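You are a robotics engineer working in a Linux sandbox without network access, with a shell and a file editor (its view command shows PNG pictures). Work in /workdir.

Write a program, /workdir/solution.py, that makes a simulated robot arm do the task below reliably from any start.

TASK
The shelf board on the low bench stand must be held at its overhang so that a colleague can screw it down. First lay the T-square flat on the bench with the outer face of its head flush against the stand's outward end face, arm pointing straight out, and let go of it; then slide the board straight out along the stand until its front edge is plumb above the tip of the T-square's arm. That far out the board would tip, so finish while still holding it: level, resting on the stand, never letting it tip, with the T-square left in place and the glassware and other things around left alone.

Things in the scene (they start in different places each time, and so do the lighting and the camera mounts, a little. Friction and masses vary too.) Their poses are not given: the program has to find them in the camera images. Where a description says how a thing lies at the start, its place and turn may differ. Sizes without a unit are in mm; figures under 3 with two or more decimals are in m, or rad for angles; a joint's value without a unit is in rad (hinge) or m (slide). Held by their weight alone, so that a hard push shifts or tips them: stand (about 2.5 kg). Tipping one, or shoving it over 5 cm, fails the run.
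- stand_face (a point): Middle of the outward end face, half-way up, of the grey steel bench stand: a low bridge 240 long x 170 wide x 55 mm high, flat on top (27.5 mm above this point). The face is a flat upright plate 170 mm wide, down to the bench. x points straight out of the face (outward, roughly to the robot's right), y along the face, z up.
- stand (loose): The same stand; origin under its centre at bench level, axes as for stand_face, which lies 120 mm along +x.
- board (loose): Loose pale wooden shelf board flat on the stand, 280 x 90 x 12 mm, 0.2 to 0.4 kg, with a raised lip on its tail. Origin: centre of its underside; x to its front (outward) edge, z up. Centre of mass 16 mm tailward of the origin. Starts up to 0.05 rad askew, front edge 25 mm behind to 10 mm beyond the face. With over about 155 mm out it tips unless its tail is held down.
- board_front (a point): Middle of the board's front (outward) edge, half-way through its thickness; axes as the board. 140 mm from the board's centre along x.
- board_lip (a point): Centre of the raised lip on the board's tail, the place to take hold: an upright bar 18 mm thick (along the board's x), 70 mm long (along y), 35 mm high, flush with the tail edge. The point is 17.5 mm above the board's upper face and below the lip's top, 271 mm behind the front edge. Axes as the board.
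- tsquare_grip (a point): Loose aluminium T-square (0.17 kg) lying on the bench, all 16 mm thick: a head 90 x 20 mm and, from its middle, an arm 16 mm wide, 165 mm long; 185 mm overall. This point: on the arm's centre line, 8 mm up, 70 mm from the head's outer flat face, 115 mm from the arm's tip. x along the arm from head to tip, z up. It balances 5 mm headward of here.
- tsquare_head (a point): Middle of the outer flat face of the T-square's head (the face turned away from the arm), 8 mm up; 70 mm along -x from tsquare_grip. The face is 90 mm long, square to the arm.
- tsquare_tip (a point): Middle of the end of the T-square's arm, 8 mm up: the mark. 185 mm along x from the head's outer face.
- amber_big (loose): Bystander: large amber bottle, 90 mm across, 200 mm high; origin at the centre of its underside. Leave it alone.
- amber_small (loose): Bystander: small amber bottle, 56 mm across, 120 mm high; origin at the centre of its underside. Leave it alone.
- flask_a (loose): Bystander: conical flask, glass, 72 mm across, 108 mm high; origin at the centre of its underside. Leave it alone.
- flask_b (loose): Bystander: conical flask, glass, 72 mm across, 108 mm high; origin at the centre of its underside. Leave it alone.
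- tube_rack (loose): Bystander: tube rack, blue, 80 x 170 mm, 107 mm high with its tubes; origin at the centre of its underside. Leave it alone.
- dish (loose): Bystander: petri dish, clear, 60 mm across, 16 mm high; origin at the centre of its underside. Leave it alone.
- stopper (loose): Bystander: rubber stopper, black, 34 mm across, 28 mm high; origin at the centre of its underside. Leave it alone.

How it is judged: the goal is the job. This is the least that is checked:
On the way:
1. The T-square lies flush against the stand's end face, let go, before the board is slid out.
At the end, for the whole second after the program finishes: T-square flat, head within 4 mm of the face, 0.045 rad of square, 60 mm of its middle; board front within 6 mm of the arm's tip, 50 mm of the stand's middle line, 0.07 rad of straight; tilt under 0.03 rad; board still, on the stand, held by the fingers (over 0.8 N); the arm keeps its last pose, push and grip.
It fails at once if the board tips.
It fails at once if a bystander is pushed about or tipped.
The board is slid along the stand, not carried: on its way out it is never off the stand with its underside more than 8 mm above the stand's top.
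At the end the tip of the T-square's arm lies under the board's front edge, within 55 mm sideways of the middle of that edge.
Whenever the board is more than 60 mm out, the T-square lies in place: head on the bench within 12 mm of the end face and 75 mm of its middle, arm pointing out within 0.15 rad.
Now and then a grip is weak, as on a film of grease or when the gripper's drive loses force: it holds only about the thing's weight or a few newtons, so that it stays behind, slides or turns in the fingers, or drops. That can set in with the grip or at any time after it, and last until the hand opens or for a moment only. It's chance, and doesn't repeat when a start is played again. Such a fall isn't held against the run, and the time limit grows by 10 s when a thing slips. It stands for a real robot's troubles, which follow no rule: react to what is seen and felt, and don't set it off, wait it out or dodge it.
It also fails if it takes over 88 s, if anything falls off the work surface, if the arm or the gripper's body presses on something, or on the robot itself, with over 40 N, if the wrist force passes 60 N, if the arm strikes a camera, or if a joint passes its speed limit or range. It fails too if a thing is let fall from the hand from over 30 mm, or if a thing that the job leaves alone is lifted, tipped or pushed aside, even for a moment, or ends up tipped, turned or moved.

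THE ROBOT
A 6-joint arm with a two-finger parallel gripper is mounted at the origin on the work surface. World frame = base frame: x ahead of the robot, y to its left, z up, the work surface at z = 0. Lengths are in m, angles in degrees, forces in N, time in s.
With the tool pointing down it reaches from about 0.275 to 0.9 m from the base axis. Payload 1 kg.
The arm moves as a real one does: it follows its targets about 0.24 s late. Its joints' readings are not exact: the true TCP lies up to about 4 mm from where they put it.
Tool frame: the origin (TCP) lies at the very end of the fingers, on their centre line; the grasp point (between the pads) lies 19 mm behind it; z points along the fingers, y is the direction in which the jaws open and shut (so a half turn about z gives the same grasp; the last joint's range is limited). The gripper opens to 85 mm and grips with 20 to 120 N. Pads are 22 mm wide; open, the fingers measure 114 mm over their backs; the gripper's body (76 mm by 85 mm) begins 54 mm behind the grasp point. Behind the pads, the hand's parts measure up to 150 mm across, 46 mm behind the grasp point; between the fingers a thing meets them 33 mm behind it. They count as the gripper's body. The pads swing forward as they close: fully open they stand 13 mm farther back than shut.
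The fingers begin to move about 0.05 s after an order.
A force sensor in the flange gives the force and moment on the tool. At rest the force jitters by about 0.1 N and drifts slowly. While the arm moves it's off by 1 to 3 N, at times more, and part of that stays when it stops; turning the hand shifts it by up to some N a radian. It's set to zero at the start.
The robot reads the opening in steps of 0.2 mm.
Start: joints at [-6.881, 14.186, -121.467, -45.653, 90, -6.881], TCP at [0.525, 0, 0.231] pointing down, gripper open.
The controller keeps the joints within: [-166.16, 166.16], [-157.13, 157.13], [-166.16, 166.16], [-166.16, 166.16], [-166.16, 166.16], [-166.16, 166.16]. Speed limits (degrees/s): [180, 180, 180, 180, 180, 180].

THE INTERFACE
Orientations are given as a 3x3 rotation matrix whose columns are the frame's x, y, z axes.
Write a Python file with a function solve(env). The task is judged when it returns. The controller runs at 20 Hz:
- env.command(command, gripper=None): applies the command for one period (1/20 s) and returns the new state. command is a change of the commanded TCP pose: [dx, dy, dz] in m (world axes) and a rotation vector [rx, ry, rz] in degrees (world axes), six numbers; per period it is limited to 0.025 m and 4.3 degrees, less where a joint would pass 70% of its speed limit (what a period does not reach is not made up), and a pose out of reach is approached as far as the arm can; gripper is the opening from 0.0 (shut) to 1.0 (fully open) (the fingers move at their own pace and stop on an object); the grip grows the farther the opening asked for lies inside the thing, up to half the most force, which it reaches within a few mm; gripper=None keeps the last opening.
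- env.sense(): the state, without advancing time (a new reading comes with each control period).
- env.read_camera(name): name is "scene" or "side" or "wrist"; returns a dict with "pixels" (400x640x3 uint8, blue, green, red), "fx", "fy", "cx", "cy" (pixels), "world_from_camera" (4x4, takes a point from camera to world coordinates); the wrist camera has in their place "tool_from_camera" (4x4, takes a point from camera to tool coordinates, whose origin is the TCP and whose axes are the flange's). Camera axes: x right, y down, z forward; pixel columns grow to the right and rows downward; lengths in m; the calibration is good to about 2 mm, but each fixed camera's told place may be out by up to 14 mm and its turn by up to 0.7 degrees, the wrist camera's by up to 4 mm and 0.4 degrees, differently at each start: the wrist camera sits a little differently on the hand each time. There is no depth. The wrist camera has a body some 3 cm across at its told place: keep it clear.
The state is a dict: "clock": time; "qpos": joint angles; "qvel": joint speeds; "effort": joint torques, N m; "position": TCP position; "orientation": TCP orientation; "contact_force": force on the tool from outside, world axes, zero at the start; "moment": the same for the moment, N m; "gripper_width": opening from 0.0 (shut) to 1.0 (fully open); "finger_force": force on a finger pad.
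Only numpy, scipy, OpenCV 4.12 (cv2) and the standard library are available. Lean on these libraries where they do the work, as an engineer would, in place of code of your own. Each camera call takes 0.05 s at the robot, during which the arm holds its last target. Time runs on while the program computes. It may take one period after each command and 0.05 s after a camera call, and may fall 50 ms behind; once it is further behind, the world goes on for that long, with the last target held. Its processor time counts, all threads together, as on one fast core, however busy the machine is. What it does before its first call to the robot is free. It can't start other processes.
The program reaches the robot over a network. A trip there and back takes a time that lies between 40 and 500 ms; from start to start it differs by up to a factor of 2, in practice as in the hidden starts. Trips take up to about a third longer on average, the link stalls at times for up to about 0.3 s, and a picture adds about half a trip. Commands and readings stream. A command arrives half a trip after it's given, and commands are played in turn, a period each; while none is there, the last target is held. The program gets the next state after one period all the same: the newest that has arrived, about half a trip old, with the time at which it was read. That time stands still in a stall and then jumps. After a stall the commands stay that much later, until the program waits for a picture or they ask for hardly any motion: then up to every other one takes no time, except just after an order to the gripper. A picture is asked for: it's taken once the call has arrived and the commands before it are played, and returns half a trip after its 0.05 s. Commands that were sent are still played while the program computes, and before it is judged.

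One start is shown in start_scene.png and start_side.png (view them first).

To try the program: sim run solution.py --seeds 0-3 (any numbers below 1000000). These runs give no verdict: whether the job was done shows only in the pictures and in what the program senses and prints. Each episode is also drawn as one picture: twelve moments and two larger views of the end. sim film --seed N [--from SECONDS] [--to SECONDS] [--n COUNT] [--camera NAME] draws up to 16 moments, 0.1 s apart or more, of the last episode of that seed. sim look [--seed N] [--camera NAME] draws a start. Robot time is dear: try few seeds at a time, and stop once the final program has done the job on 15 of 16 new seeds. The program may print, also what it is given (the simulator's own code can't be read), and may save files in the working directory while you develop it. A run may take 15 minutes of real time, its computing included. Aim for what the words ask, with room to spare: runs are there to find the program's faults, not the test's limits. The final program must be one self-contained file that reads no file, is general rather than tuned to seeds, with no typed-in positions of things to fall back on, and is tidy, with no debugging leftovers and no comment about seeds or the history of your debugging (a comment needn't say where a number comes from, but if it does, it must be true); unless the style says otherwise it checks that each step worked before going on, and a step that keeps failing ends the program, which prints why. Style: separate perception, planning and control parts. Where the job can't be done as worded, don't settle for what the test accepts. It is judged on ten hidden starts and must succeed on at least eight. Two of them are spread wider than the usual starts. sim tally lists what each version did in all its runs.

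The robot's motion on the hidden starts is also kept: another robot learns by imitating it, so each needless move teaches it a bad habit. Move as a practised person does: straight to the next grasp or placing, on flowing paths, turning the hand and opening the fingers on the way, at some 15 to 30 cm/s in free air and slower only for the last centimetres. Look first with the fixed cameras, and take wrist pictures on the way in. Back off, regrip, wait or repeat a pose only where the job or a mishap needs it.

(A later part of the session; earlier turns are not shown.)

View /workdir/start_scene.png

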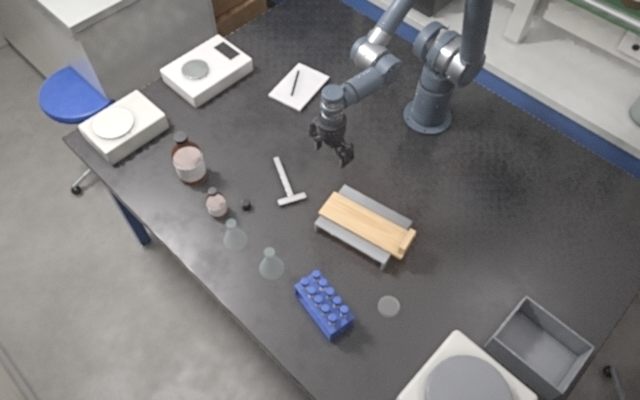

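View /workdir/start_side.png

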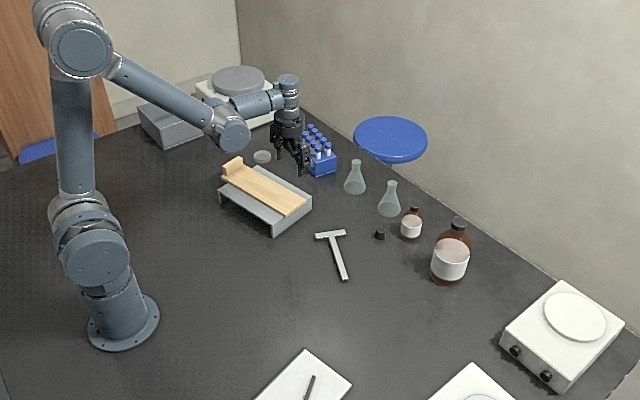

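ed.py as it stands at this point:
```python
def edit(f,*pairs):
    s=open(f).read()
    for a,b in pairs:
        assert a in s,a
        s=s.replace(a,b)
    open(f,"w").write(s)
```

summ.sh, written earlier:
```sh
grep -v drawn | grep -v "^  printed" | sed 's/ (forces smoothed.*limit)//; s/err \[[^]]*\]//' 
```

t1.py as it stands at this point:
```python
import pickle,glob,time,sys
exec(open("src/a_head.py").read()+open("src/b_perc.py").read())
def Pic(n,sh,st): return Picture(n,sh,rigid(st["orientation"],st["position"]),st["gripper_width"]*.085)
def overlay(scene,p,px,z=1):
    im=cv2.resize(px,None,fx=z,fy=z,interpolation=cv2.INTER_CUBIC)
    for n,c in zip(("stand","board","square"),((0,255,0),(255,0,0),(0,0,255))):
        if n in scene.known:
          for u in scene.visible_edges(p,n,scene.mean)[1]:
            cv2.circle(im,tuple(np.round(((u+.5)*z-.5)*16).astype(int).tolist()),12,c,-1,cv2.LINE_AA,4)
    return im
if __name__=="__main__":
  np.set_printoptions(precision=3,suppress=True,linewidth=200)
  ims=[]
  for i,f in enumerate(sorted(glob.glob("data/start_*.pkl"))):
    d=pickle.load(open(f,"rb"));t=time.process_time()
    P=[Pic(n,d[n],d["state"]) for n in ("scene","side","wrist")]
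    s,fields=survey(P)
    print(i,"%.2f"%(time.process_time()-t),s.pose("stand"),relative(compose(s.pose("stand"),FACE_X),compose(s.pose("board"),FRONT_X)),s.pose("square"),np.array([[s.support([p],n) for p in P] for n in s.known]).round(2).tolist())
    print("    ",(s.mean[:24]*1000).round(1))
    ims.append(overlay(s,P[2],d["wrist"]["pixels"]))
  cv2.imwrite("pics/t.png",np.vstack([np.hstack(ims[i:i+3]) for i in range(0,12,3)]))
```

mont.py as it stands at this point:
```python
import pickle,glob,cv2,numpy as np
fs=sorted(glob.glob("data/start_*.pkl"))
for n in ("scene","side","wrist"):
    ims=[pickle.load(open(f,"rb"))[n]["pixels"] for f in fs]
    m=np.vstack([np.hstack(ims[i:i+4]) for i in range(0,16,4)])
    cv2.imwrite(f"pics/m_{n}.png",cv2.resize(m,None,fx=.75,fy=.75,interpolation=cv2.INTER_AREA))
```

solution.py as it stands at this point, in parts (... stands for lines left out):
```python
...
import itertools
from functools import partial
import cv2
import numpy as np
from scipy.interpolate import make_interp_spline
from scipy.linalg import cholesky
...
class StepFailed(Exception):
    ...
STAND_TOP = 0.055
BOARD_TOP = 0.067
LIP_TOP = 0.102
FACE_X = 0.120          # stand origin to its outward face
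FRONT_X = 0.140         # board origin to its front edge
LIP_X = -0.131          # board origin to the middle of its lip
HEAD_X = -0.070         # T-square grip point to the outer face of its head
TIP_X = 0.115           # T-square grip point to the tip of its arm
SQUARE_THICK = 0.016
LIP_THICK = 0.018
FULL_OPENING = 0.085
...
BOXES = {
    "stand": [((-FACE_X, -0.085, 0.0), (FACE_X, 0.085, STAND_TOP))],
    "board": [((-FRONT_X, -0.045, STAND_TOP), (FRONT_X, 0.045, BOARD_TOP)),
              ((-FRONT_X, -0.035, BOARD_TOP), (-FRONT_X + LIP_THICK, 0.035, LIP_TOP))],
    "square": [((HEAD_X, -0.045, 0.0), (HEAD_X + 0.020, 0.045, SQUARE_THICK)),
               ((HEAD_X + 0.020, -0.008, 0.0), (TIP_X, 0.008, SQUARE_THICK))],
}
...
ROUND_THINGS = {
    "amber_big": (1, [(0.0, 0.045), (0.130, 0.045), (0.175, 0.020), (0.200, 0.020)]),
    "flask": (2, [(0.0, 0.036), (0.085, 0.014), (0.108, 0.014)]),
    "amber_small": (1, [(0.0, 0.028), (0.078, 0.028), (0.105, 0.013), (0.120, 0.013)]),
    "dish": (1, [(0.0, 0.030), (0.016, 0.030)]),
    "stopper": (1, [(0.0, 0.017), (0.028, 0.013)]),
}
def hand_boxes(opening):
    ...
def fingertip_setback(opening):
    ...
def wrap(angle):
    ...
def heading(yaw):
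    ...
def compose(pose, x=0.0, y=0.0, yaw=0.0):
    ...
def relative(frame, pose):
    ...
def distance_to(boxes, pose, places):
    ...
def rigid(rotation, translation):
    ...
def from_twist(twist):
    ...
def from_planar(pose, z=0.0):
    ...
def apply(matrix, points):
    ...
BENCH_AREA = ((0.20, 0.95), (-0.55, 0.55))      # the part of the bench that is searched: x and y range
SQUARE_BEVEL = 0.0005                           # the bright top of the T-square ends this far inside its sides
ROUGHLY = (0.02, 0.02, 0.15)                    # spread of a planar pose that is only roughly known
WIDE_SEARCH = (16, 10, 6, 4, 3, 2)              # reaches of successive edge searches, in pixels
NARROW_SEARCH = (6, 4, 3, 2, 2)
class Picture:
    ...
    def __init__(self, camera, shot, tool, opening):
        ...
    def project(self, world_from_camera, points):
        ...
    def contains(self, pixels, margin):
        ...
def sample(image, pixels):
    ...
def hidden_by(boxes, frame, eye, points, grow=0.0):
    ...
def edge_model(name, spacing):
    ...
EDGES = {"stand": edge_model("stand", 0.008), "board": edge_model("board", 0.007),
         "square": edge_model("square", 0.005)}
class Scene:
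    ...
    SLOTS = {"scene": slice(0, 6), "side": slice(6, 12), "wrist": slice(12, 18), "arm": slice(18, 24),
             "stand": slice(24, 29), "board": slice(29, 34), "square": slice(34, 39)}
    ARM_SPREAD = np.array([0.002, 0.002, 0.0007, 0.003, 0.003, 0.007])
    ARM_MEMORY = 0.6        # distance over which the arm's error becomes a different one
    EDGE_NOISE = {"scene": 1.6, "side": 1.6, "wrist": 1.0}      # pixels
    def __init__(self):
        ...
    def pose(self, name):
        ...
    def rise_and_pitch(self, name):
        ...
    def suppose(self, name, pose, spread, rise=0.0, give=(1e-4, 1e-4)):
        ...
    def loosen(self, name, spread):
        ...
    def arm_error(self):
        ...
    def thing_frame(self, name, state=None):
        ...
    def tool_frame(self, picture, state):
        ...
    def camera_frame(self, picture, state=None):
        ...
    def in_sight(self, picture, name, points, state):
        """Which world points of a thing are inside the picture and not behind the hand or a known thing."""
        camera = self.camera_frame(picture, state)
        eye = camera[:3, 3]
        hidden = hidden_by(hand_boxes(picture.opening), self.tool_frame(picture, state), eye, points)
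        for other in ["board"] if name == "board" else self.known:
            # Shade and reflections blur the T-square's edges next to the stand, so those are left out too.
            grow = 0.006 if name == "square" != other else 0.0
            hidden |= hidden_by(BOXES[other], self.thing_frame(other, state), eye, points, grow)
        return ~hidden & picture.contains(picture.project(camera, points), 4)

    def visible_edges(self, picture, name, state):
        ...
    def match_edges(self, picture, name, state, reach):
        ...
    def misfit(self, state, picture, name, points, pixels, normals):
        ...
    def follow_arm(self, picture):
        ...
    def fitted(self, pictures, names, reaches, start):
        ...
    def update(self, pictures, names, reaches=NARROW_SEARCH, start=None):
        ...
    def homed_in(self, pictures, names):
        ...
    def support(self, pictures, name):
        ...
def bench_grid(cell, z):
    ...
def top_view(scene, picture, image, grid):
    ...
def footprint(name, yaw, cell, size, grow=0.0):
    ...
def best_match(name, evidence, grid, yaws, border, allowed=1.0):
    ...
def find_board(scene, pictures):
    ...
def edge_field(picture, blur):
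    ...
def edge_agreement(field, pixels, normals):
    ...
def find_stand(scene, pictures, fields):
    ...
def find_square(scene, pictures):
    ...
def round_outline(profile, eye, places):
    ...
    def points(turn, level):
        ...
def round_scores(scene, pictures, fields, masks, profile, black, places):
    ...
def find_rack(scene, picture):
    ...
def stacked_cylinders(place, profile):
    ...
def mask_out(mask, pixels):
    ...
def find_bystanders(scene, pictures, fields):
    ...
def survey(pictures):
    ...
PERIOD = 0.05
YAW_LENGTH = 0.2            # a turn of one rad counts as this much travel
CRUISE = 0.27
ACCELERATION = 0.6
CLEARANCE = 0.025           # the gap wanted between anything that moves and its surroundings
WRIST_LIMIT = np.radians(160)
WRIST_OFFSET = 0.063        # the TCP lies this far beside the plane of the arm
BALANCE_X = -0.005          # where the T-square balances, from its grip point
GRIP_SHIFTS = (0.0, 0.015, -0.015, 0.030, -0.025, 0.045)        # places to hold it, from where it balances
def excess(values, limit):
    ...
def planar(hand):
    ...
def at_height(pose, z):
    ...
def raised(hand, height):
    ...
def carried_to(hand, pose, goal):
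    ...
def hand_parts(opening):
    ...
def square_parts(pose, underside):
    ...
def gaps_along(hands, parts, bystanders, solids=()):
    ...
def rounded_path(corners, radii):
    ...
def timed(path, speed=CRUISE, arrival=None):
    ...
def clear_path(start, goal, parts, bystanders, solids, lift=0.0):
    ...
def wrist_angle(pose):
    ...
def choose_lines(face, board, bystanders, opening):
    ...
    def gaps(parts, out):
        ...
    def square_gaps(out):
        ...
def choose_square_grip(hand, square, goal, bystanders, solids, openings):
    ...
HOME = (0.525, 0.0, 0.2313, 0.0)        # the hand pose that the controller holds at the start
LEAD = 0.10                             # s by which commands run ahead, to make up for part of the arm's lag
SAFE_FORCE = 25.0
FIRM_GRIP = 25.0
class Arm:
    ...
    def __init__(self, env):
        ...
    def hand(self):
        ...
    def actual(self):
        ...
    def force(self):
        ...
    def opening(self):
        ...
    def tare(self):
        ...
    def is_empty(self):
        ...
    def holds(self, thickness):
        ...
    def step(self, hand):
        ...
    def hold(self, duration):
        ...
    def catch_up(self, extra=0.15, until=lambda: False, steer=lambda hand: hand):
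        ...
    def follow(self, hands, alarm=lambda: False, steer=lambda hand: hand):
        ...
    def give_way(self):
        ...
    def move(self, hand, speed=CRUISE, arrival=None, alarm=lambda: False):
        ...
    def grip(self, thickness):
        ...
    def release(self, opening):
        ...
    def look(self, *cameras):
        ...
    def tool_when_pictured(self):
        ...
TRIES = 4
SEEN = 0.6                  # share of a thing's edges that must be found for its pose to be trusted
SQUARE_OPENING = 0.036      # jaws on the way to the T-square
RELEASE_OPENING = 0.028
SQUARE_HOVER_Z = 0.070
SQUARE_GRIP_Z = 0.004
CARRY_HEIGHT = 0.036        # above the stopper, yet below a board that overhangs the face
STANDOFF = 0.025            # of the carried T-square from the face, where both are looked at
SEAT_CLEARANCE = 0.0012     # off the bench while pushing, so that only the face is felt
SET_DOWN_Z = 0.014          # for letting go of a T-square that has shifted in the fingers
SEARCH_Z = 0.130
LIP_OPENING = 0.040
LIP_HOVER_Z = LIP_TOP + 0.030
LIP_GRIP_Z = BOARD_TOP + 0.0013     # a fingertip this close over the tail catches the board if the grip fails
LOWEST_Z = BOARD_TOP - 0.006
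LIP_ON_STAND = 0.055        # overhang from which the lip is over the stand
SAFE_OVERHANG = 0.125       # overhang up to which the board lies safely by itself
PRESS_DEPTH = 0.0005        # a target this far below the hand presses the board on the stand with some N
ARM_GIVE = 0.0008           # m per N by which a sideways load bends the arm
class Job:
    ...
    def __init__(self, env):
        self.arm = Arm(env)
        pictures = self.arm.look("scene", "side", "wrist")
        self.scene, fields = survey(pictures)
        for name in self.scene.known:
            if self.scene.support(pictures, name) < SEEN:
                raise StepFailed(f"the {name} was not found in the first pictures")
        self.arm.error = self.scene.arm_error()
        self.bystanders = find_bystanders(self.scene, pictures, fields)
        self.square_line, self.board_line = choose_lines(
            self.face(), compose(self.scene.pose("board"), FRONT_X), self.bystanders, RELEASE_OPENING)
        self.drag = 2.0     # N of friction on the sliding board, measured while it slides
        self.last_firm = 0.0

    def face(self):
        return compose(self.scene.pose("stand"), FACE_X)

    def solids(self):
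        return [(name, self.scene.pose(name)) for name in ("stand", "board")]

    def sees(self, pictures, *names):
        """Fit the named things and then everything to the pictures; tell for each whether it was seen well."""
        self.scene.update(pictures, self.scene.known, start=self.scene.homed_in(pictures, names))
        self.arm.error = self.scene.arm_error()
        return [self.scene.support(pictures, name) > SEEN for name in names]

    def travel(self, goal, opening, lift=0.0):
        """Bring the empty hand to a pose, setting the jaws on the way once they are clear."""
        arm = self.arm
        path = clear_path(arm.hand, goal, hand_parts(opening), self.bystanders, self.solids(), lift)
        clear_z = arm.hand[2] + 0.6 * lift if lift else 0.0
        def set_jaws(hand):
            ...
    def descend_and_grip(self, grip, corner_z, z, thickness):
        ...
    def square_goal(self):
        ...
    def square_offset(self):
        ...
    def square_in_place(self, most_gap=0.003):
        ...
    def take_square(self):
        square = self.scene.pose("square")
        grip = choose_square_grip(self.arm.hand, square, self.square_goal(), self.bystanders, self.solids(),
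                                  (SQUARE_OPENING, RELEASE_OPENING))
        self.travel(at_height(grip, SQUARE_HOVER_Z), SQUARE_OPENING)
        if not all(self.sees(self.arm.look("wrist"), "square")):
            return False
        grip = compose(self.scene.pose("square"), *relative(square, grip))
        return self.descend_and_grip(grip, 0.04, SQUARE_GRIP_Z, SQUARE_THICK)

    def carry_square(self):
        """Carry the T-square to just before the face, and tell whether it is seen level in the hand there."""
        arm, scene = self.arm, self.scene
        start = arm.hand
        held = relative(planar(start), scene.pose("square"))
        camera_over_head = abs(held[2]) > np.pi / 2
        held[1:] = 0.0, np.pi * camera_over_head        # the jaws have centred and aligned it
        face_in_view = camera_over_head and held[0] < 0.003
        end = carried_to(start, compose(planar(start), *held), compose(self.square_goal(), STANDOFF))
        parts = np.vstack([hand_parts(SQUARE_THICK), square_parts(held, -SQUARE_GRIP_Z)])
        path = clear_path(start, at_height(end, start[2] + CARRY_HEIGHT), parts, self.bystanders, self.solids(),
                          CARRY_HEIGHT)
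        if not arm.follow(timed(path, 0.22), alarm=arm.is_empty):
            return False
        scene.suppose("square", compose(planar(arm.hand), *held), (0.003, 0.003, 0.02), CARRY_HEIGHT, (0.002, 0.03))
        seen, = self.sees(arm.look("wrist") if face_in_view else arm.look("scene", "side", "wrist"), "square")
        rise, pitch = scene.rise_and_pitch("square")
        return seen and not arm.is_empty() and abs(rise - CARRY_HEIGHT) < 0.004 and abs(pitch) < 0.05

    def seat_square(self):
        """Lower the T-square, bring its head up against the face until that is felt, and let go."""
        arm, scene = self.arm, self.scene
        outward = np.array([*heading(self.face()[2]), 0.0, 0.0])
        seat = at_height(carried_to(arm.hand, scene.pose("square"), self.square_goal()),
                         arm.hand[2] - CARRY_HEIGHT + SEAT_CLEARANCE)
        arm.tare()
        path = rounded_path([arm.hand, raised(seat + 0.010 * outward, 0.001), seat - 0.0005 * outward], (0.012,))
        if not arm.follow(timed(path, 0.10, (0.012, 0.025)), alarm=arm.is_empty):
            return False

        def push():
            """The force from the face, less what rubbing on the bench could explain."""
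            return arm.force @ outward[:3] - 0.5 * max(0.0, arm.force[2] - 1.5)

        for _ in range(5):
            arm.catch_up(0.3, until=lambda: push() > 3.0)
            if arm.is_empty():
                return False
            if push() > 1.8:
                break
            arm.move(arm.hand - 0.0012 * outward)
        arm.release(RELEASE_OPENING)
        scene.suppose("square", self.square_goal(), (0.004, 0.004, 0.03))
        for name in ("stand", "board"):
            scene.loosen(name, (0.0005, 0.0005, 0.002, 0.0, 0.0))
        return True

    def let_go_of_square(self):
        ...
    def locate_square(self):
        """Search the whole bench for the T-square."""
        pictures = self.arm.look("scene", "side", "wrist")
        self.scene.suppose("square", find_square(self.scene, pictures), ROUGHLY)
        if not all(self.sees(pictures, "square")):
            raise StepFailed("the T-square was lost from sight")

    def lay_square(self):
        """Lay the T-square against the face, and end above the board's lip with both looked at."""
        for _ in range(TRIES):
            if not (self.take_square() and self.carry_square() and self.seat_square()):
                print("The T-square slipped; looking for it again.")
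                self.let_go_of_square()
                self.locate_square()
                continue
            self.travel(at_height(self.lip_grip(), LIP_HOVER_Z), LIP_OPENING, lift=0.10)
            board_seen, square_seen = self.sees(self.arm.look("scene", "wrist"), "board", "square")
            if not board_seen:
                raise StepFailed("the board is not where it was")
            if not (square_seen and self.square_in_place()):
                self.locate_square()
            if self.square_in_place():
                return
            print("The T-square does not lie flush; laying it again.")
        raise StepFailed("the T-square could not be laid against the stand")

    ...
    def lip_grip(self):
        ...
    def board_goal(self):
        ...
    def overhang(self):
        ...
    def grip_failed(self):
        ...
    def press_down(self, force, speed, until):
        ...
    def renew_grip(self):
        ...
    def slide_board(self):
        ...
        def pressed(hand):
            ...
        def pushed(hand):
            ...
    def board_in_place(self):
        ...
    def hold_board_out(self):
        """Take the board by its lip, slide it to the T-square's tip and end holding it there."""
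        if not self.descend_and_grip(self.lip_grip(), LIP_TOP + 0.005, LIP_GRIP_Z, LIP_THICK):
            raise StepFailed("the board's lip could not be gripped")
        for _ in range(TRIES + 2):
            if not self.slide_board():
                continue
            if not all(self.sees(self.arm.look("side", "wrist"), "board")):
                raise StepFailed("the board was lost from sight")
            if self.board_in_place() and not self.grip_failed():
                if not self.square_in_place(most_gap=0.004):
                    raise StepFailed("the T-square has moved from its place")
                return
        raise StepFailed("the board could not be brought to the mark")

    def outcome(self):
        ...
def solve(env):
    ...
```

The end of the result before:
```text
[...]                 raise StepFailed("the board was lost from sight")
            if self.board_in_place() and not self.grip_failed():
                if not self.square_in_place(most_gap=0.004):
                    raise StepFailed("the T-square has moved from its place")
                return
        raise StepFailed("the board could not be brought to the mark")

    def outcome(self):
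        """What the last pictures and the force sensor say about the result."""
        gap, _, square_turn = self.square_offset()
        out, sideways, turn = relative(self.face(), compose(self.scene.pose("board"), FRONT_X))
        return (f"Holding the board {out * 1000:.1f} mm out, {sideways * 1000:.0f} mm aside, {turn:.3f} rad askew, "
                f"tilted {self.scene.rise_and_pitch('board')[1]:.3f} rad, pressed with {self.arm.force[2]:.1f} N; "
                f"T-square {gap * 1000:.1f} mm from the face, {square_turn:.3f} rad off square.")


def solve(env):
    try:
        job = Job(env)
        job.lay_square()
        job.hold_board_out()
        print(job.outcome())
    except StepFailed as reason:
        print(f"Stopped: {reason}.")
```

```bash
cd /workdir; python3 - <<'E'
from ed import edit
edit("src/e_job.py",
('''    def sees(self, pictures, *names):
        """Fit the named things and then everything to the pictures; tell for each whether it was seen well."""
        self.scene.update(pictures, self.scene.known, start=self.scene.homed_in(pictures, names))
        self.arm.error = self.scene.arm_error()
        return [self.scene.support(pictures, name) > SEEN for name in names]
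''','''    def fits(self, pictures, names):
        """Update the scene from the pictures, provided that they show the named things well."""
        scene = self.scene
        start = scene.homed_in(pictures, names)
        before = scene.mean.copy(), scene.covariance.copy()
        scene.update(pictures, scene.known, start=start)
        if min(scene.support(pictures, name) for name in names) < SEEN:
            scene.mean, scene.covariance = before
            return False
        self.arm.error = scene.arm_error()
        return True

    def sees(self, names, cameras):
        """Look at the named things with some cameras, and with all of them if that leaves a doubt."""
        return self.fits(self.arm.look(*cameras), names) or self.fits(self.arm.look(*ALL_CAMERAS), names)
'''),
('pictures = self.arm.look("scene", "side", "wrist")','pictures = self.arm.look(*ALL_CAMERAS)'),
("TRIES = 4\n",'TRIES = 4\nALL_CAMERAS = ("scene", "side", "wrist")\n'),
('all(self.sees(self.arm.look("wrist"), "square"))','self.sees(["square"], ["wrist"])'),
('seen, = self.sees(arm.look("wrist") if face_in_view else arm.look("scene", "side", "wrist"), "square")','seen = self.sees(["square"], ["wrist"] if face_in_view else ALL_CAMERAS)'),
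('all(self.sees(pictures, "square"))','self.fits(pictures, ["square"])'),
('''            board_seen, square_seen = self.sees(self.arm.look("scene", "wrist"), "board", "square")
            if not board_seen:
                raise StepFailed("the board is not where it was")
            if not (square_seen and self.square_in_place()):
''','''            if not (self.sees(["board", "square"], ["scene", "wrist"]) and self.square_in_place()):
'''),
('all(self.sees(self.arm.look("side", "wrist"), "board"))','self.sees(["board"], ["side", "wrist"])'),
('''        seat = at_height(carried_to(arm.hand, scene.pose("square"), self.square_goal()),
                         arm.hand[2] - CARRY_HEIGHT + SEAT_CLEARANCE)
''','''        drop = min(CARRY_HEIGHT, scene.rise_and_pitch("square")[0] + 0.0015) - SEAT_CLEARANCE
        seat = at_height(carried_to(arm.hand, scene.pose("square"), self.square_goal()), arm.hand[2] - drop)
'''),
("        self.last_firm = 0.0\n","        self.last_firm = 0.0        # when the grip on the lip last felt firm\n"),
("self.drag = 2.0     #","self.drag = 2.0             #"))
edit("src/b_perc.py",('name == "square" != other','name == "square" and other != name'))
E
cat src/a_head.py src/b_perc.py src/c_plan.py src/d_ctrl.py src/e_job.py > solution.py
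cat > t9.py <<'E'
import pickle,glob
from solution import *
class E:
    def __init__(s,d): s.d=d
    def sense(s): return s.d["state"]
    def read_camera(s,n): return s.d[n]
out=[]
for i,f in enumerate(sorted(glob.glob("data/start_*.pkl"))):
    j=Job(E(pickle.load(open(f,"rb"))));sq=j.scene.pose("square")
    g=choose_square_grip(j.arm.hand,sq,j.square_goal(),j.bystanders,j.solids(),(.036,.028));r=relative(sq,g)
    out.append("%d:%.0f/%.0f/%.0f%s"%(i,j.square_line*1e3,j.board_line*1e3,r[0]*1e3,"A" if abs(r[2])>1 else "B"))
    if i==2: J=j
print(" ".join(out))
j=J;sq=j.scene.pose("square");base=j.bystanders[:-1]
for x in (.045,.06,.08,.11,.15):
    row=[]
    for y in (0,.01,.02,.035,.05):
        B=np.vstack([base,[*compose(j.face(),x,y)[:2],.017,.028]])
        try:
            a,b=choose_lines(j.face(),compose(j.scene.pose("board"),FRONT_X),B,.028);goal=compose(j.face(),.07,a)
            g=choose_square_grip(j.arm.hand,sq,goal,B,j.solids(),(.036,.028));e=carried_to(at_height(g,0),sq,goal)
            P=np.vstack([hand_parts(.028),square_parts(relative(g,sq),-.004)])
            row.append("%4.0f shift %3.0f gap %2.0f"%(a*1e3,relative(sq,g)[0]*1e3,1e3*gaps_along(at_height(e,.004)[None],P,B)[0]))
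        except StepFailed: row.append("        fail         ")
    print(x," | ".join(row))
E
OMP_NUM_THREADS=1 python3 t9.py; sim run solution.py --seeds 300-307 2>&1 | sh summ.sh
```

```text
0:-36/-6/-5A 1:0/20/-5A 2:0/0/-5A 3:0/-8/-5A 4:0/-10/-5A 5:0/-10/-5A 6:-36/-6/-5B 7:0/18/-5A 8:0/-6/-5A 9:-10/20/-5A 10:0/-10/-5A 11:0/10/-5A 12:0/-16/-5A 13:0/10/-5A 14:40/10/-5A 15:0/-16/-5A 16:0/10/-5A 17:0/-14/-5A 18:0/14/-5A 19:0/0/-5A 20:0/8/-5A 21:0/-12/-5A 22:-20/-32/-5A 23:0/-12/-5A 24:0/-12/-5A 25:0/-14/-5A 26:-30/0/-5A 27:-8/-8/-5A 28:0/-4/-5A 29:-38/-8/-5A 30:0/16/-5A 31:0/-16/-5A 32:0/4/-5A 33:0/-12/-5A 34:0/-10/-5A 35:0/-26/-5B 36:-40/-20/-5A 37:0/-6/-5A 38:0/8/-5A 39:0/8/-5A 40:0/-10/-5A 41:40/10/-5A 42:-4/16/-5B 43:0/8/-5A 44:0/6/-5A 45:0/4/-5A 46:0/-4/-5A 47:0/18/-5A 48:0/-18/-5A 49:0/12/-5A 50:0/-4/-5A 51:-44/-42/-5A 52:0/-2/-5A 53:0/-4/-5A 54:0/-4/-5A 55:0/-20/-5A
0.045         fail          |  -50 shift  -5 gap 13 |  -50 shift  -5 gap 20 |  -40 shift  -5 gap 23 |  -34 shift  -5 gap 28
0.06   30 shift  40 gap  4 |  -40 shift  25 gap 17 |  -40 shift  -5 gap 11 |  -40 shift  -5 gap 26 |  -26 shift  -5 gap 27
0.08   40 shift -30 gap 13 |  -36 shift -30 gap 18 |  -26 shift -30 gap 18 |  -10 shift -30 gap 18 |    0 shift -20 gap 13
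0.11   40 shift  -5 gap 13 |  -36 shift  -5 gap 19 |  -26 shift  -5 gap 19 |  -12 shift  -5 gap 20 |    0 shift  -5 gap 23
0.15   40 shift  -5 gap 14 |  -38 shift  -5 gap 22 |  -30 shift  -5 gap 24 |  -14 shift  -5 gap 23 |    0 shift  -5 gap 24
seed 300: ran (20.17 s, 1.1 s of it while the program computed)
  peaks: {'wrist_N': 7.93, 'joint_speed': 0.42}
    Holding the board 184.7 mm out, 15 mm aside, 0.011 rad askew, tilted 0.001 rad, pressed with 7.4 N; T-square 1.4 mm from the face, 0.002 rad off square.
seed 301: ran (21.51 s, 1.15 s of it while the program computed)
  peaks: {'wrist_N': 9.25, 'joint_speed': 0.4}
    Holding the board 185.6 mm out, 4 mm aside, 0.008 rad askew, tilted -0.002 rad, pressed with 7.9 N; T-square 0.6 mm from the face, 0.002 rad off square.
seed 302: ran (22.72 s, 1.2 s of it while the program computed)
  peaks: {'wrist_N': 8.66, 'joint_speed': 0.35}
    Holding the board 185.7 mm out, -33 mm aside, -0.008 rad askew, tilted -0.005 rad, pressed with 7.8 N; T-square 1.4 mm from the face, 0.001 rad off square.
seed 303: ran (22.61 s, 1.17 s of it while the program computed)
  peaks: {'wrist_N': 7.72, 'joint_speed': 0.4}
    Holding the board 186.2 mm out, -10 mm aside, 0.007 rad askew, tilted -0.009 rad, pressed with 6.8 N; T-square -0.7 mm from the face, -0.005 rad off square.
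seed 304: ran (20.29 s, 1.12 s of it while the program computed)
  peaks: {'wrist_N': 6.45, 'joint_speed': 0.42}
    Holding the board 186.8 mm out, 5 mm aside, 0.004 rad askew, tilted -0.009 rad, pressed with 5.1 N; T-square 0.8 mm from the face, -0.001 rad off square.
seed 305: ran (21.45 s, 1.16 s of it while the program computed)
  peaks: {'wrist_N': 9.99, 'joint_speed': 0.39}
    Holding the board 187.3 mm out, 7 mm aside, 0.004 rad askew, tilted 0.001 rad, pressed with 9.1 N; T-square 1.4 mm from the face, -0.002 rad off square.
seed 306: ran (22.46 s, 1.2 s of it while the program computed)
  peaks: {'wrist_N': 8.87, 'joint_speed': 0.27}
    Holding the board 186.2 mm out, 6 mm aside, -0.001 rad askew, tilted -0.010 rad, pressed with 8.1 N; T-square 1.2 mm from the face, -0.000 rad off square.
seed 307: ran (23.06 s, 1.19 s of it while the program computed)
  peaks: {'wrist_N': 8.76, 'joint_speed': 0.25}
    Holding the board 186.5 mm out, -10 mm aside, -0.001 rad askew, tilted 0.004 rad, pressed with 6.4 N; T-square 1.9 mm from the face, -0.002 rad off square.
8 run
```

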